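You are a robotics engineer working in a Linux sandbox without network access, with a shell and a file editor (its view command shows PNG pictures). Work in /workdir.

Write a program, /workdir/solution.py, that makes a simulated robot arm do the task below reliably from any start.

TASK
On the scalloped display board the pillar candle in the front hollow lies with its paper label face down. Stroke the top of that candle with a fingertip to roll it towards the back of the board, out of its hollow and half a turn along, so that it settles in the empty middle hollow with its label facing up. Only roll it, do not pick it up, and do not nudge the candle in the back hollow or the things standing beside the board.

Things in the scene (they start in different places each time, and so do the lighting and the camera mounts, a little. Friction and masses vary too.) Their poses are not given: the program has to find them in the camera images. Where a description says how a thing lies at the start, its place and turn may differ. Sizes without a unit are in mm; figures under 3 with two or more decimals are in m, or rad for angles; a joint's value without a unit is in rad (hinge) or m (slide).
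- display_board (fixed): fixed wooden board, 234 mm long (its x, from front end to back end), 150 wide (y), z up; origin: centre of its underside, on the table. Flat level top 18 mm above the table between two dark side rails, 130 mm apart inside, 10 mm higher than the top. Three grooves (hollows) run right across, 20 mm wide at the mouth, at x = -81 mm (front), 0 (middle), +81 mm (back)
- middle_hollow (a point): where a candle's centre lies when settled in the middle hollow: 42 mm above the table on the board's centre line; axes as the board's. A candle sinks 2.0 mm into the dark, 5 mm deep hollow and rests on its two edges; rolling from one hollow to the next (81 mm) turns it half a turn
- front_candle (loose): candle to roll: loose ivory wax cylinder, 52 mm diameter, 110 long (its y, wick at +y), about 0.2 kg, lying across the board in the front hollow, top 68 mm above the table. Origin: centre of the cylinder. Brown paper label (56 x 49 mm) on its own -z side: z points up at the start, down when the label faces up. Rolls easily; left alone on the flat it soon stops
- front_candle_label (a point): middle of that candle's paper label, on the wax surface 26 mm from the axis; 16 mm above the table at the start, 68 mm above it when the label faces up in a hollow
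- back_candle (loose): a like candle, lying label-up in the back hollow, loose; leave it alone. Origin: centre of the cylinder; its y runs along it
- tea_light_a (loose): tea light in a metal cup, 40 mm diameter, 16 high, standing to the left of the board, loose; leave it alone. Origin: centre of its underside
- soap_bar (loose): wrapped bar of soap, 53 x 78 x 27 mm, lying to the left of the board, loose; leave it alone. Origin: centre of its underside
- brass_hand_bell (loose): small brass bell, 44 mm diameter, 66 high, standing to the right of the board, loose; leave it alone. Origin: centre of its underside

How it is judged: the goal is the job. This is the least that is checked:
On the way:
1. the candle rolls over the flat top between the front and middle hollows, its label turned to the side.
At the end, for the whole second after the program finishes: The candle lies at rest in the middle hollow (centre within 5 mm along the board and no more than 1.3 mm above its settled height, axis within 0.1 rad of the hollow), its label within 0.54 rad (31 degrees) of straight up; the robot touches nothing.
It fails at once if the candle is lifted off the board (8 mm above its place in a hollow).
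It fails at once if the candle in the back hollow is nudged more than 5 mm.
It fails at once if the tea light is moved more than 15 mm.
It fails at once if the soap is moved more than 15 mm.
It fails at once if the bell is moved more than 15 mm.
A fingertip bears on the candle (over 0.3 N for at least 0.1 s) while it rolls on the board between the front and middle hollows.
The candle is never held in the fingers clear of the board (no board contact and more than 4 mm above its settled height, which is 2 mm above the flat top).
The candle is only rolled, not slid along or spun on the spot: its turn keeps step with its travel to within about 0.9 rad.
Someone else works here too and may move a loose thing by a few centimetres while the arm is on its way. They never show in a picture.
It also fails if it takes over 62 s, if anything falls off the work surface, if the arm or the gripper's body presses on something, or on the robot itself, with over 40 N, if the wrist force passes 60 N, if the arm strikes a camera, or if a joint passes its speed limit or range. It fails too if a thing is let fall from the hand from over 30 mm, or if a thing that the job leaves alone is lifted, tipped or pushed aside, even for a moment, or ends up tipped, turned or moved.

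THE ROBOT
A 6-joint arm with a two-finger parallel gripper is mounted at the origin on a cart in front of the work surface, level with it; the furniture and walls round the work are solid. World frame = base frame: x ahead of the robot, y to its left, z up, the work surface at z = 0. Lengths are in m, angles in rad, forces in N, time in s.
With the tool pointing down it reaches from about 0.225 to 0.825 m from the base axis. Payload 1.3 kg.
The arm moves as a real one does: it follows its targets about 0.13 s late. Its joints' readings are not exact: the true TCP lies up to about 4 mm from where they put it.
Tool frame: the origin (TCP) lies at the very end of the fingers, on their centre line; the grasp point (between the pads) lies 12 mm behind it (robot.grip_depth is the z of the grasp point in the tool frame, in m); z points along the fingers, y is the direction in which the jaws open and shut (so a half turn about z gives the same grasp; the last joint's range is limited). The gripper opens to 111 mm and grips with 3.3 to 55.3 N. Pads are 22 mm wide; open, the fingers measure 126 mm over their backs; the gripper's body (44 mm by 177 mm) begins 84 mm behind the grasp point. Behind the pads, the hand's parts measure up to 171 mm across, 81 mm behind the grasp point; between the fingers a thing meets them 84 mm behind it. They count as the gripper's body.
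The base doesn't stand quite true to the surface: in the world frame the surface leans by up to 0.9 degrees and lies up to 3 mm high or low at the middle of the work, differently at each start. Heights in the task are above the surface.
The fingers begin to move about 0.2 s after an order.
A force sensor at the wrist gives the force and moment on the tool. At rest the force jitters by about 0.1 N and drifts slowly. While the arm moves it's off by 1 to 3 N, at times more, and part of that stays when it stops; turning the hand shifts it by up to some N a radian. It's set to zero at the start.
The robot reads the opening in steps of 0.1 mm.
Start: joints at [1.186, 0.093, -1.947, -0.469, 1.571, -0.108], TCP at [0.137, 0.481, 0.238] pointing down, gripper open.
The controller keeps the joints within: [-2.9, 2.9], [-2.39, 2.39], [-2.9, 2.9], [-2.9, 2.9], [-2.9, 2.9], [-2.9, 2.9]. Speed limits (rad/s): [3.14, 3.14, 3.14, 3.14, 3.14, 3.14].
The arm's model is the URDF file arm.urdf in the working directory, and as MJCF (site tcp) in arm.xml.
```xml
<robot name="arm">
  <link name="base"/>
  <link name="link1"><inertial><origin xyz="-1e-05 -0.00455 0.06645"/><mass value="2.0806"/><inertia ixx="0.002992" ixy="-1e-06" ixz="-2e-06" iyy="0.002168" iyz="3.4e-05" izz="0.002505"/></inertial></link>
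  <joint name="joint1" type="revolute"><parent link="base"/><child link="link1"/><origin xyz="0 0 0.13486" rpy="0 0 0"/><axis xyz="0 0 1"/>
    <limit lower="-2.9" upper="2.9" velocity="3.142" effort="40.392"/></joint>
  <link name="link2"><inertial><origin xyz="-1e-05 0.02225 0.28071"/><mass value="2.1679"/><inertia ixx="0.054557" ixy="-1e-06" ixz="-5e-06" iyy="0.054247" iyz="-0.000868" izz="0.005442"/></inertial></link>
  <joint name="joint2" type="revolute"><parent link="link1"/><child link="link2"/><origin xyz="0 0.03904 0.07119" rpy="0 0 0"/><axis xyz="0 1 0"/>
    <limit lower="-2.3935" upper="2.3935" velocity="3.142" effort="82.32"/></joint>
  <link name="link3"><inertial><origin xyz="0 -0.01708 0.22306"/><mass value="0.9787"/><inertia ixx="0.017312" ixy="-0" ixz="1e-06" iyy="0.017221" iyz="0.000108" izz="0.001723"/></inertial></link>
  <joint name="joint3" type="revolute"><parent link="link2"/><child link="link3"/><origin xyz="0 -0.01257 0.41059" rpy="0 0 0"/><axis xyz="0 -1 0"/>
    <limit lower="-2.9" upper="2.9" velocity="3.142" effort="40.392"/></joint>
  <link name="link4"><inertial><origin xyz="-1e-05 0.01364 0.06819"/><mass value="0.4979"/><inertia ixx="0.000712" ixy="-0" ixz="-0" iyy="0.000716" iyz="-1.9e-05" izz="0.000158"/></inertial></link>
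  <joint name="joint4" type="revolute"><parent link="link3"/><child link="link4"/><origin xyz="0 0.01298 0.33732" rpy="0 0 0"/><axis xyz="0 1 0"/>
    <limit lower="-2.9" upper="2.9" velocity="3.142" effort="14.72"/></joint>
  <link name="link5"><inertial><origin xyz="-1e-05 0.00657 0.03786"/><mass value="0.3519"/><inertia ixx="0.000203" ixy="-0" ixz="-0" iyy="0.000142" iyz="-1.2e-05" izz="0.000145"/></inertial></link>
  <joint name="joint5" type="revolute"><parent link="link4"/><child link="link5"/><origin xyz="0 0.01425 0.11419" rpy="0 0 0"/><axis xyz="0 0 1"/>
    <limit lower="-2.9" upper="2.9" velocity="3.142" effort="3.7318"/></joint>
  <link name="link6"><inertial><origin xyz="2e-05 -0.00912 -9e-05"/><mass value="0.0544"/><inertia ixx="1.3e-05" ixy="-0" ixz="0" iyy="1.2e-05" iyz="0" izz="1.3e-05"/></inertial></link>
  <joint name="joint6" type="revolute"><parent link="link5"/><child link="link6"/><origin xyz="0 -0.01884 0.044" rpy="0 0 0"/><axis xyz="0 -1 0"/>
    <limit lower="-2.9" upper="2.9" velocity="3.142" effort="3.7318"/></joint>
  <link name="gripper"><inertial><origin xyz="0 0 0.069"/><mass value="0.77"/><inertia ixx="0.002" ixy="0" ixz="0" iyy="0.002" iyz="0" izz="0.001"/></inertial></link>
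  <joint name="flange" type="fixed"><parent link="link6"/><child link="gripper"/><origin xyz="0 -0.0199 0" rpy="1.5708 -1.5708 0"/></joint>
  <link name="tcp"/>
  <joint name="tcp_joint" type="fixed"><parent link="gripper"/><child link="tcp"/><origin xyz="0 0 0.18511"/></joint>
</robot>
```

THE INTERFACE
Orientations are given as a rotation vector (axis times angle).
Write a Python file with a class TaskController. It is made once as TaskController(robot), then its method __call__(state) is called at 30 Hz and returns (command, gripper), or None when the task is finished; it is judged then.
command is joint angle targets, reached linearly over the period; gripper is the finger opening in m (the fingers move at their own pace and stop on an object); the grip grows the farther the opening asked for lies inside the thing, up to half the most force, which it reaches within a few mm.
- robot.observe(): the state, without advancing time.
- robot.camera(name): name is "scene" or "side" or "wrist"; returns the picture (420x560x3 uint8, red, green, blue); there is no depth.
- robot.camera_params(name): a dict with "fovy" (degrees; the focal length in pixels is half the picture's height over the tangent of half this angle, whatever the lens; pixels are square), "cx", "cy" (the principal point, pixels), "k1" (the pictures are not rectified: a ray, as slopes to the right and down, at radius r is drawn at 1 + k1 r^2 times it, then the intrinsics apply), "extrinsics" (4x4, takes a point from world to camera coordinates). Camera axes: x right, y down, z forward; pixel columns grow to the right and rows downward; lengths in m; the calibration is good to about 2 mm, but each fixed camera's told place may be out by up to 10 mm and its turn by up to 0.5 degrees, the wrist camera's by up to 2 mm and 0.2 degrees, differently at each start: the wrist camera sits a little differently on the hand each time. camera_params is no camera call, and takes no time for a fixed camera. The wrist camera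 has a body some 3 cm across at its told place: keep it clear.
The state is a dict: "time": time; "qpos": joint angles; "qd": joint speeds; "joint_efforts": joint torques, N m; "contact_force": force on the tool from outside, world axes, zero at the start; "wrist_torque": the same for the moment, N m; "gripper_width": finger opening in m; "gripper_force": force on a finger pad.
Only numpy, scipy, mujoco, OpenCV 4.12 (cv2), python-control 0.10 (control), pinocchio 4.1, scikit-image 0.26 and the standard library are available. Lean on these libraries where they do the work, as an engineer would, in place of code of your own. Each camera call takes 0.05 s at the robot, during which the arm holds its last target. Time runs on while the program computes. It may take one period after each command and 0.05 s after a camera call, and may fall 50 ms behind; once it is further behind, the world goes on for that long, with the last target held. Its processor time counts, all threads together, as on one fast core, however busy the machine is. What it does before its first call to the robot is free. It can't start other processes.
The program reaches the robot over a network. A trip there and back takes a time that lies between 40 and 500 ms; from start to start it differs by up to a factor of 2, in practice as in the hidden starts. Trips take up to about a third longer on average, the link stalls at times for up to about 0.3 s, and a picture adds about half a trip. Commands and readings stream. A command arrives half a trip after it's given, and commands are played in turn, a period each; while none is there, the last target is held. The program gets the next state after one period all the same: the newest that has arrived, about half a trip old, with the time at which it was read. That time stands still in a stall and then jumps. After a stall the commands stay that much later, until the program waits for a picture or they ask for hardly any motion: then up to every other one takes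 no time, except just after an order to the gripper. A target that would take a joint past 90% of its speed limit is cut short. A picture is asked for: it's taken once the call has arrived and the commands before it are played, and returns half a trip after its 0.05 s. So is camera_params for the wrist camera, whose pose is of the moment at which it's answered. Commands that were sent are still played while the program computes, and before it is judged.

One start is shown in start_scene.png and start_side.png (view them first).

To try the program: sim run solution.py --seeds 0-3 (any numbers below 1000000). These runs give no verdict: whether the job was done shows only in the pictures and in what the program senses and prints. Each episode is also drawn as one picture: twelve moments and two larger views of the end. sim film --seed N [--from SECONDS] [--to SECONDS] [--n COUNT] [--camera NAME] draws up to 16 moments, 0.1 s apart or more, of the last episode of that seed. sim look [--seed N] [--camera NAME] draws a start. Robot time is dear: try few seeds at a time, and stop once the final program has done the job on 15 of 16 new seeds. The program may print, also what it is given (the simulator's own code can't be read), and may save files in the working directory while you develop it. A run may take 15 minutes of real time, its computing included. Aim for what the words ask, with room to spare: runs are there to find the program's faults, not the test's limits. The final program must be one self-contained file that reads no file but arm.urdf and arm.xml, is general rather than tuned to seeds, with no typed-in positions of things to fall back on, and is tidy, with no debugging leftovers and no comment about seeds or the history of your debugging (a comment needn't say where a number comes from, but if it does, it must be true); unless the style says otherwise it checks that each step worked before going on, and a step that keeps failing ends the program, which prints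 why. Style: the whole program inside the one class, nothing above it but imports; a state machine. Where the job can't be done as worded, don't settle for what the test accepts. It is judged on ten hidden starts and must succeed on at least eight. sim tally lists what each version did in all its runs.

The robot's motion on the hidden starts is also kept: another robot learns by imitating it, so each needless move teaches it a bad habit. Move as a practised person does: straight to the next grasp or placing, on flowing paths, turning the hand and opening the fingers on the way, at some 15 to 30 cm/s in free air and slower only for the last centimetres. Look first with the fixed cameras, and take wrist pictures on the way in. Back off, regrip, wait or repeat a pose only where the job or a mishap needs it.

View /workdir/start_scene.png

View /workdir/start_side.png

```bash
cd /workdir; ls -la; cat arm.xml; sim --help; sim run --help; sim look --help; nproc
```

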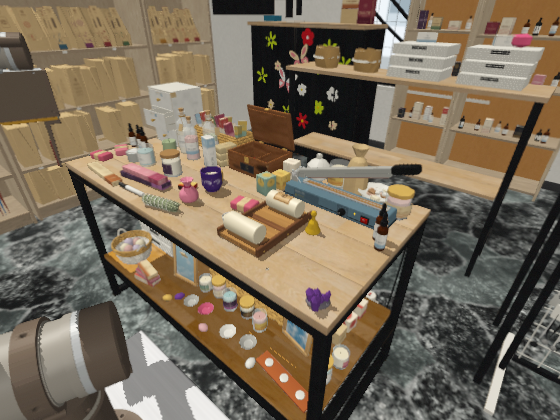

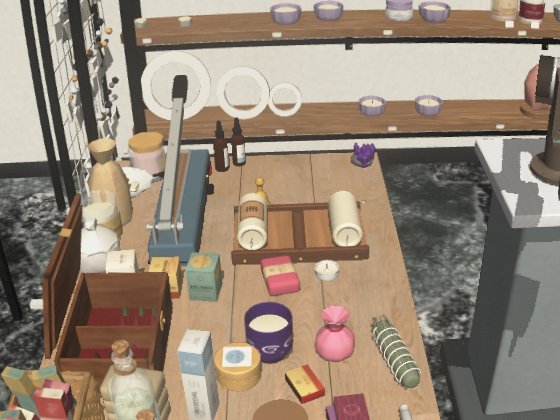

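```text
total 760
drwxr-xr-x  3 agent agent   4096 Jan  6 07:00 .
drwxr-xr-x 23 root  root    4096 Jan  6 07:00 ..
-rw-r--r--  1 agent agent   3042 Jan  1  1970 arm.urdf
-rw-r--r--  1 agent agent   2086 Jan  1  1970 arm.xml
drwxr-xr-x  2 agent agent   4096 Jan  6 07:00 pics
-rw-r--r--  1 agent agent 399881 Jan  1  1970 start_scene.png
-rw-r--r--  1 agent agent 354835 Jan  1  1970 start_side.png
<mujoco model="arm">
  <compiler angle="radian" eulerseq="XYZ"/>
  <worldbody>
    <body name="link1" pos="0 0 0.13486" euler="0 0 0">
      <joint name="joint1" axis="0 0 1" range="-2.9 2.9" armature="0.194"/>
      <inertial pos="-1e-05 -0.00455 0.06645" mass="2.0806" fullinertia="0.002992 0.002168 0.002505 -1e-06 -2e-06 3.4e-05"/>
      <body name="link2" pos="0 0.03904 0.07119" euler="0 0 0">
        <joint name="joint2" axis="0 1 0" range="-2.3935 2.3935" armature="0.366"/>
        <inertial pos="-1e-05 0.02225 0.28071" mass="2.1679" fullinertia="0.054557 0.054247 0.005442 -1e-06 -5e-06 -0.000868"/>
        <body name="link3" pos="0 -0.01257 0.41059" euler="0 0 0">
          <joint name="joint3" axis="0 -1 0" range="-2.9 2.9" armature="0.109"/>
          <inertial pos="0 -0.01708 0.22306" mass="0.9787" fullinertia="0.017312 0.017221 0.001723 -0 1e-06 0.000108"/>
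          <body name="link4" pos="0 0.01298 0.33732" euler="0 0 0">
            <joint name="joint4" axis="0 1 0" range="-2.9 2.9" armature="0.0262"/>
            <inertial pos="-1e-05 0.01364 0.06819" mass="0.4979" fullinertia="0.000712 0.000716 0.000158 -0 -0 -1.9e-05"/>
            <body name="link5" pos="0 0.01425 0.11419" euler="0 0 0">
              <joint name="joint5" axis="0 0 1" range="-2.9 2.9" armature="0.00687"/>
              <inertial pos="-1e-05 0.00657 0.03786" mass="0.3519" fullinertia="0.000203 0.000142 0.000145 -0 -0 -1.2e-05"/>
              <body name="link6" pos="0 -0.01884 0.044" euler="0 0 0">
                <joint name="joint6" axis="0 -1 0" range="-2.9 2.9" armature="0.00334"/>
                <inertial pos="2e-05 -0.00912 -9e-05" mass="0.0544" fullinertia="1.3e-05 1.2e-05 1.3e-05 -0 0 0"/>
                <body name="gripper" pos="0 -0.0199 0" euler="1.5708 -1.5708 0">
                  <inertial pos="0 0 0.069" mass="0.77" diaginertia="0.002 0.002 0.001"/>
                  <site name="tcp" pos="0 0 0.18511"/>
                </body>
              </body>
            </body>
          </body>
        </body>
      </body>
    </body>
  </worldbody>
</mujoco>usage: sim [-h] {run,look,film,tally} ...

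positional arguments:
  {run,look,film,tally}

options:
  -h, --help            show this help message and exit
usage: sim run [-h] [--seeds SEEDS] [--film] program

positional arguments:
  program

options:
  -h, --help     show this help message and exit
  --seeds SEEDS
  --film
usage: sim look [-h] [--seed SEED] [--camera CAMERA]

options:
  -h, --help       show this help message and exit
  --seed SEED
  --camera CAMERA
4
```

```bash
cd /workdir; mkdir -p d; cat > grab.py <<'E'
import numpy as np, cv2, pickle, time
class TaskController:
    def __init__(s, robot):
        s.r=robot
    def __call__(s, st):
        r=s.r; D={'st':st}
        for n in ('scene','side','wrist'):
            D[n]=(r.camera(n), r.camera_params(n))
            print(n, D[n][1], r.observe()['time'])
        print(st, r.grip_depth, [a for a in dir(r) if a[0]!='_'])
        pickle.dump(D,open('/workdir/d/g_%d.pkl'%(time.time()*1000),'wb'))
        return None
E
sim run grab.py --seeds 0-3; ls d pics; for s in 4 5; do sim look --seed $s; done
```

```text
seed 0: ran (1.73 s)
  peaks (forces smoothed over 0.04 s; joint_speed as a share of its limit): {'wrist_N': 0.55, 'joint_speed': 0.01}
  printed:
    scene {'fovy': 65.62129699834077, 'cx': 280.5216724079737, 'cy': 211.76726714007333, 'k1': 0.012657901079760015, 'extrinsics': array([[ 0.62443265, -0.78013379, -0.0384074 , -0.2188442 ],
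           [-0.41828814, -0.29246869, -0.85994017,  0.32040864],
           [ 0.65963543,  0.55304008, -0.50894771,  0.42773667],
           [ 0.        ,  0.        ,  0.        ,  1.        ]])} 0.1083
    side {'fovy': 31.209553350348962, 'cx': 289.32301480930533, 'cy': 201.36378180637536, 'k1': -0.3254509770019719, 'extrinsics': array([[-0.99956611,  0.02843248, -0.00769281,  0.54054198],
           [ 0.02135263,  0.51956165, -0.85416612, -0.04247488],
           [-0.02028917, -0.85395977, -0.51994333,  1.50026008],
           [ 0.        ,  0.        ,  0.        ,  1.        ]])} 0.2333
    wrist {'fovy': 67.44967798806364, 'cx': 281.5023839977805, 'cy': 212.31356064303034, 'k1': -0.040385490817082585, 'extrinsics': array([[ 0.96226741, -0.27209588, -0.0022924 , -0.02274569],
           [-0.26066246, -0.92418513,  0.27917186,  0.44147492],
           [-0.07808011, -0.26804044, -0.96023842,  0.53842386],
           [ 0.        ,  0.        ,  0.        ,  1.        ]])} 0.4083
    {'time': 0.0, 'qpos': array([ 1.18715056,  0.10438596, -1.94822273, -0.45898508,  1.57002941,
           -0.10766877]), 'qd': array([ 0.00177045, -0.01343604,  0.02703291, -0.03416081,  0.00489986,
           -0.00047355]), 'joint_efforts': array([-1.80188586e-02, -1.07957215e+01,  1.14293741e+01, -1.85509898e+00,
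           -8.93678767e-04,  2.15988133e-03]), 'contact_force': array([0., 0., 0.]), 'wrist_torque': array([-3.45594302e-05, -4.86262224e-04,  2.94145076e-04]), 'gripper_force': 0.0, 'gripper_width': 0.111107} -0.0115 ['MotionError', 'camera', 'camera_params', 'grip_depth', 'observe']
seed 1: ran (1.89 s)
  peaks (forces smoothed over 0.04 s; joint_speed as a share of its limit): {'wrist_N': 1.84, 'joint_speed': 0.02}
  printed:
    scene {'fovy': 65.62129699834077, 'cx': 280.5216724079737, 'cy': 211.76726714007333, 'k1': 0.012657901079760015, 'extrinsics': array([[ 0.63118439, -0.775542  , -0.01186932, -0.22653086],
           [-0.40750261, -0.31855273, -0.85584215,  0.33371486],
           [ 0.65996053,  0.54503098, -0.51710089,  0.40397331],
           [ 0.        ,  0.        ,  0.        ,  1.        ]])} 0.125
    side {'fovy': 31.209553350348962, 'cx': 289.32301480930533, 'cy': 201.36378180637536, 'k1': -0.3254509770019719, 'extrinsics': array([[-0.99894862,  0.04529663,  0.00706176,  0.53374984],
           [ 0.01771716,  0.52352509, -0.85182603, -0.04514576],
           [-0.04228186, -0.85080532, -0.52377719,  1.52773932],
           [ 0.        ,  0.        ,  0.        ,  1.        ]])} 0.3
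    wrist {'fovy': 67.44967798806364, 'cx': 281.5023839977805, 'cy': 212.31356064303034, 'k1': -0.040385490817082585, 'extrinsics': array([[ 0.96309645, -0.26898059, -0.00972956, -0.01915659],
           [-0.25507738, -0.92366007,  0.28598532,  0.4373507 ],
           [-0.08591131, -0.27294966, -0.9581846 ,  0.53729906],
           [ 0.        ,  0.        ,  0.        ,  1.        ]])} 0.55
    {'time': 0.0, 'qpos': array([ 1.190686  ,  0.10399842, -1.95393117, -0.45960375,  1.57567922,
           -0.10758104]), 'qd': array([ 0.00366372, -0.03839439,  0.05234405, -0.06506804,  0.00290874,
            0.00051016]), 'joint_efforts': array([-1.29431254e-01, -1.06396529e+01,  8.11797211e+00, -1.83371442e+00,
           -1.54343907e-02,  4.99715999e-03]), 'contact_force': array([0., 0., 0.]), 'wrist_torque': array([0.00563606, 0.00375715, 0.00212373]), 'gripper_force': 0.0, 'gripper_width': 0.111107} -0.0115 ['MotionError', 'camera', 'camera_params', 'grip_depth', 'observe']
seed 2: ran (1.92 s)
  peaks (forces smoothed over 0.04 s; joint_speed as a share of its limit): {'wrist_N': 0.05, 'joint_speed': 0.0}
  printed:
    scene {'fovy': 65.62129699834077, 'cx': 280.5216724079737, 'cy': 211.76726714007333, 'k1': 0.012657901079760015, 'extrinsics': array([[ 0.63316439, -0.77399123, -0.00635847, -0.22621819],
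           [-0.39908324, -0.3194097 , -0.85948241,  0.30855116],
           [ 0.66320089,  0.54673121, -0.51112578,  0.43004271],
           [ 0.        ,  0.        ,  0.        ,  1.        ]])} 0.2167
    side {'fovy': 31.209553350348962, 'cx': 289.32301480930533, 'cy': 201.36378180637536, 'k1': -0.3254509770019719, 'extrinsics': array([[-0.99909506,  0.03419676, -0.02529122,  0.56813426],
           [ 0.03970154,  0.53646739, -0.84298667, -0.06839032],
           [-0.01525949, -0.84322792, -0.53733958,  1.50715473],
           [ 0.        ,  0.        ,  0.        ,  1.        ]])} 0.375
    wrist {'fovy': 67.44967798806364, 'cx': 281.5023839977805, 'cy': 212.31356064303034, 'k1': -0.040385490817082585, 'extrinsics': array([[ 9.61894533e-01, -2.73420662e-01,  2.21834394e-04,
            -2.36031326e-02],
           [-2.63570956e-01, -9.27026828e-01,  2.66742592e-01,
             4.44527959e-01],
           [-7.27272897e-02, -2.56636711e-01, -9.63767783e-01,
             5.39044188e-01],
           [ 0.00000000e+00,  0.00000000e+00,  0.00000000e+00,
             1.00000000e+00]])} 0.6
    {'time': 0.0, 'qpos': array([ 1.18575677,  0.09282606, -1.94761373, -0.45955597,  1.56879554,
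           -0.10759481]), 'qd': array([-0.00148471, -0.00085779,  0.00229102, -0.00060136, -0.00233163,
           -0.00042885]), 'joint_efforts': array([ 9.27292394e-03, -1.66747920e+01,  1.19671751e+01, -1.62753055e+00,
            1.28771682e-04, -3.86383504e-03]), 'contact_force': array([0., 0., 0.]), 'wrist_torque': array([-8.65198491e-05,  8.18795756e-04,  6.17448518e-04]), 'gripper_force': 0.0, 'gripper_width': 0.111107} -0.0115 ['MotionError', 'camera', 'camera_params', 'grip_depth', 'observe']
seed 3: ran (1.74 s)
  peaks (forces smoothed over 0.04 s; joint_speed as a share of its limit): {'wrist_N': 0.05, 'joint_speed': 0.0}
  printed:
    scene {'fovy': 65.62129699834077, 'cx': 280.5216724079737, 'cy': 211.76726714007333, 'k1': 0.012657901079760015, 'extrinsics': array([[ 0.66175855, -0.74906145,  0.0313459 , -0.22769258],
           [-0.35574951, -0.35054109, -0.86635052,  0.30915984],
           [ 0.65993781,  0.56216358, -0.49845181,  0.41613003],
           [ 0.        ,  0.        ,  0.        ,  1.        ]])} 0.1083
    side {'fovy': 31.209553350348962, 'cx': 289.32301480930533, 'cy': 201.36378180637536, 'k1': -0.3254509770019719, 'extrinsics': array([[-9.99976268e-01, -6.70143843e-04,  6.85663308e-03,
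             5.55437525e-01],
           [-6.16066522e-03,  5.32455757e-01, -8.46435415e-01,
            -4.51378334e-02],
           [-3.08362028e-03, -8.46457570e-01, -5.32447250e-01,
             1.49768045e+00],
           [ 0.00000000e+00,  0.00000000e+00,  0.00000000e+00,
             1.00000000e+00]])} 0.2333
    wrist {'fovy': 67.44967798806364, 'cx': 281.5023839977805, 'cy': 212.31356064303034, 'k1': -0.040385490817082585, 'extrinsics': array([[ 0.96092197, -0.27679705,  0.00351488, -0.02505077],
           [-0.26715025, -0.92395624,  0.2737437 ,  0.44015946],
           [-0.07252386, -0.26398534, -0.96179625,  0.53832115],
           [ 0.        ,  0.        ,  0.        ,  1.        ]])} 0.4167
    {'time': 0.0, 'qpos': array([ 1.18210715,  0.09283504, -1.95407663, -0.45953642,  1.56482239,
           -0.10767136]), 'qd': array([ 1.37009454e-03, -2.01940900e-04, -8.20171345e-06,  9.04212893e-04,
            8.04465356e-03, -4.38009129e-04]), 'joint_efforts': array([ 1.46223306e-01, -1.66508412e+01,  7.93171612e+00, -1.57099136e+00,
            4.52329383e-02, -7.51183029e-04]), 'contact_force': array([0., 0., 0.]), 'wrist_torque': array([-0.00443695,  0.00069495,  0.0033824 ]), 'gripper_force': 0.0, 'gripper_width': 0.111107} -0.0115 ['MotionError', 'camera', 'camera_params', 'grip_depth', 'observe']
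4 run
d:
g_1799218825391.pkl
g_1799218825476.pkl
g_1799218825483.pkl
g_1799218825546.pkl

pics:
picture: /workdir/pics/look_1.png
picture: /workdir/pics/look_2.png
```

```bash
cd /workdir; cat > v.py <<'E'
import pickle,glob,cv2,numpy as np,mujoco
np.set_printoptions(precision=4,suppress=True)
m=mujoco.MjModel.from_xml_path('arm.xml');d=mujoco.MjData(m)
rows=[]
for f in sorted(glob.glob('d/g_*')):
    D=pickle.load(open(f,'rb'))
    a=cv2.resize(D['scene'][0][160:280,190:350],None,fx=4,fy=4,interpolation=cv2.INTER_CUBIC)
    b=cv2.resize(D['side'][0][160:310,200:400],(640,480),interpolation=cv2.INTER_CUBIC)
    rows.append(np.hstack([a,b,cv2.resize(D['wrist'][0],(640,480))]))
    d.qpos[:]=D['st']['qpos'];mujoco.mj_kinematics(m,d)
    T=np.eye(4);T[:3,:3]=d.site_xmat[0].reshape(3,3);T[:3,3]=d.site_xpos[0]
    print(T);print(np.linalg.inv(T)@np.linalg.inv(D['wrist'][1]['extrinsics']))
    for n in('scene','side'):print(np.linalg.inv(D[n][1]['extrinsics'])[:3,3])
cv2.imwrite('v.png',np.vstack(rows)[...,::-1])
E
python3 v.py
```

View /workdir/v.png

```text
[[ 0.2773  0.9608 -0.0008  0.1381]
 [ 0.9606 -0.2773 -0.0176  0.4754]
 [-0.0171  0.0042 -0.9998  0.2338]
 [ 0.      0.      0.      1.    ]]
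[[ 0.0005 -0.9663 -0.2572  0.0728]
 [ 1.      0.0006 -0.0005  0.0232]
 [ 0.0006 -0.2572  0.9663 -0.1647]
 [ 0.      0.      0.      1.    ]]
[-0.014  -0.2961  0.4824]
[0.5598 1.2921 0.7554]
[[ 0.2739  0.9618 -0.0019  0.1365]
 [ 0.9617 -0.2739 -0.0101  0.4786]
 [-0.0102  0.0009 -0.9999  0.2368]
 [ 0.      0.      0.      1.    ]]
[[ 0.0005 -0.9664 -0.2569  0.0729]
 [ 1.      0.0007 -0.0005  0.0232]
 [ 0.0007 -0.2569  0.9664 -0.1649]
 [ 0.      0.      0.      1.    ]]
[-0.0188 -0.3117  0.4836]
[0.5933 1.2881 0.7666]
[[ 0.2724  0.9622 -0.0078  0.1355]
 [ 0.9619 -0.2725 -0.0215  0.4788]
 [-0.0228 -0.0017 -0.9997  0.2307]
 [ 0.      0.      0.      1.    ]]
[[ 0.0004 -0.9663 -0.2572  0.0729]
 [ 1.      0.0006 -0.0005  0.0232]
 [ 0.0006 -0.2572  0.9663 -0.1648]
 [ 0.      0.      0.      1.    ]]
[-0.0115 -0.3136  0.4848]
[0.5717 1.2879 0.7479]
[[ 0.269   0.963  -0.0148  0.1319]
 [ 0.9628 -0.2693 -0.0237  0.4778]
 [-0.0268 -0.0078 -0.9996  0.2284]
 [ 0.      0.      0.      1.    ]]
[[ 0.0004 -0.9656 -0.2602  0.0727]
 [ 1.      0.0009 -0.0017  0.0231]
 [ 0.0019 -0.2602  0.9656 -0.1634]
 [ 0.      0.      0.      1.    ]]
[ 0.0124 -0.2896  0.4918]
[0.5986 1.2993 0.758 ]
```

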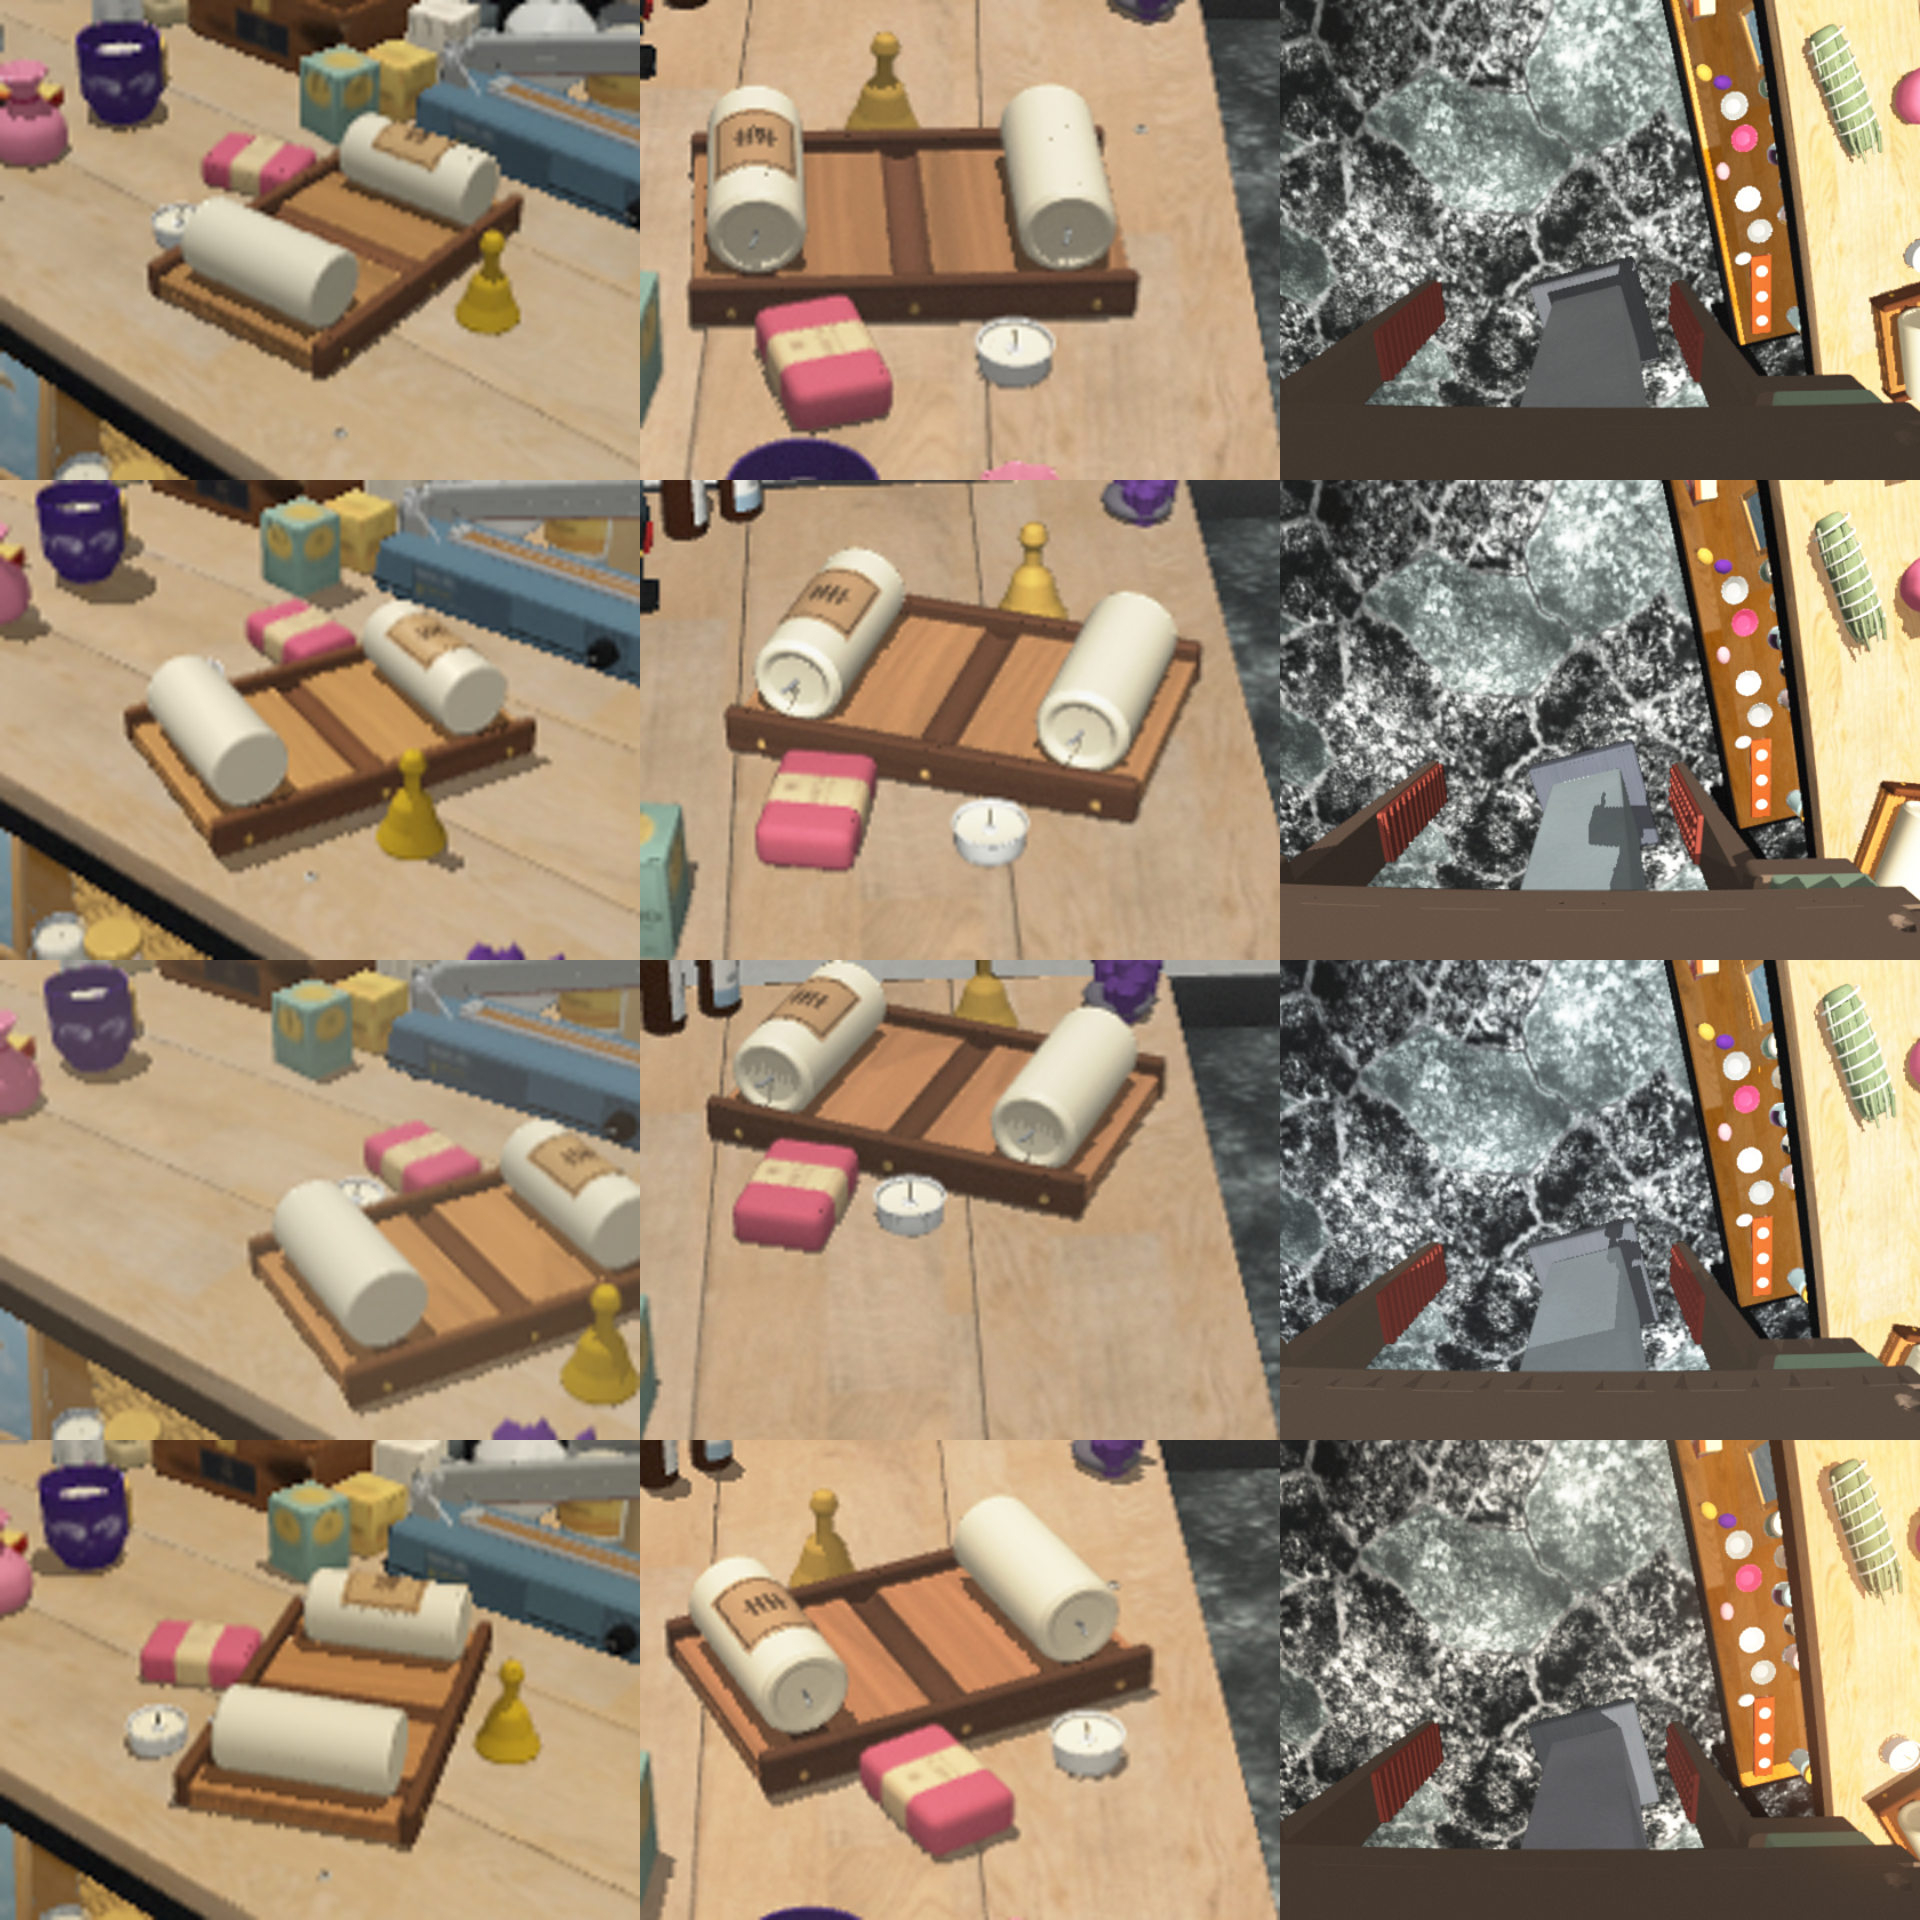

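```bash
cd /workdir; sed -i '/print(/d' grab.py; sim run grab.py --seeds 4-11 | grep seed; cat > c.py <<'E'
import pickle,glob,cv2,numpy as np,time
np.set_printoptions(precision=3,suppress=True)
def project(P,c):
    E=c['extrinsics'];p=P@E[:3,:3].T+E[:3,3];s=p[...,:2]/p[...,2:]
    r2=(s*s).sum(-1,keepdims=True)
    return s*(1+c['k1']*np.minimum(r2,1))*210/np.tan(np.radians(c['fovy'])/2)+[c['cx'],c['cy']]
def classes(img):
    f=img.astype(np.float32)+1;r,g,b=f[...,0],f[...,1],f[...,2]
    red=(r-g)/(r+g); v=f.mean(-1)
    ramp=lambda x,a,b:np.clip((x-a)/(b-a),0,1)
    wax=ramp(red,.05,.025)*ramp(red,-.03,-.01)*ramp(v,90,140)*ramp(b/g,.7,.78)*ramp(b/g,1.0,.96)
    dark=ramp(red,.08,.14)*ramp(v,105,75)*ramp(b/g,1.15,1.0)
    wood=ramp(red,.08,.13)*ramp(v,75,105)*ramp(b/g,1.0,.9)
    return np.dstack([wax,dark,wood])
if __name__=='__main__':
  rows=[]
  for f in sorted(glob.glob('d/g_*')):
    D=pickle.load(open(f,'rb'))
    a=D['scene'][0][150:300,170:370];b=D['side'][0][150:300,200:400]
    rows.append(np.hstack([a,(classes(a)*255).astype('u1'),b,(classes(b)*255).astype('u1')]))
  cv2.imwrite('v.png',np.hstack([np.vstack(rows[:6]),np.vstack(rows[6:])])[...,::-1])
E
python3 c.py
```

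View /workdir/v.png

```text
seed 4: ran (1.82 s)
seed 5: ran (2.07 s)
seed 6: ran (1.81 s)
seed 7: ran (1.68 s)
seed 8: ran (1.91 s)
seed 9: ran (1.78 s)
seed 10: ran (1.77 s)
seed 11: ran (1.87 s)
```

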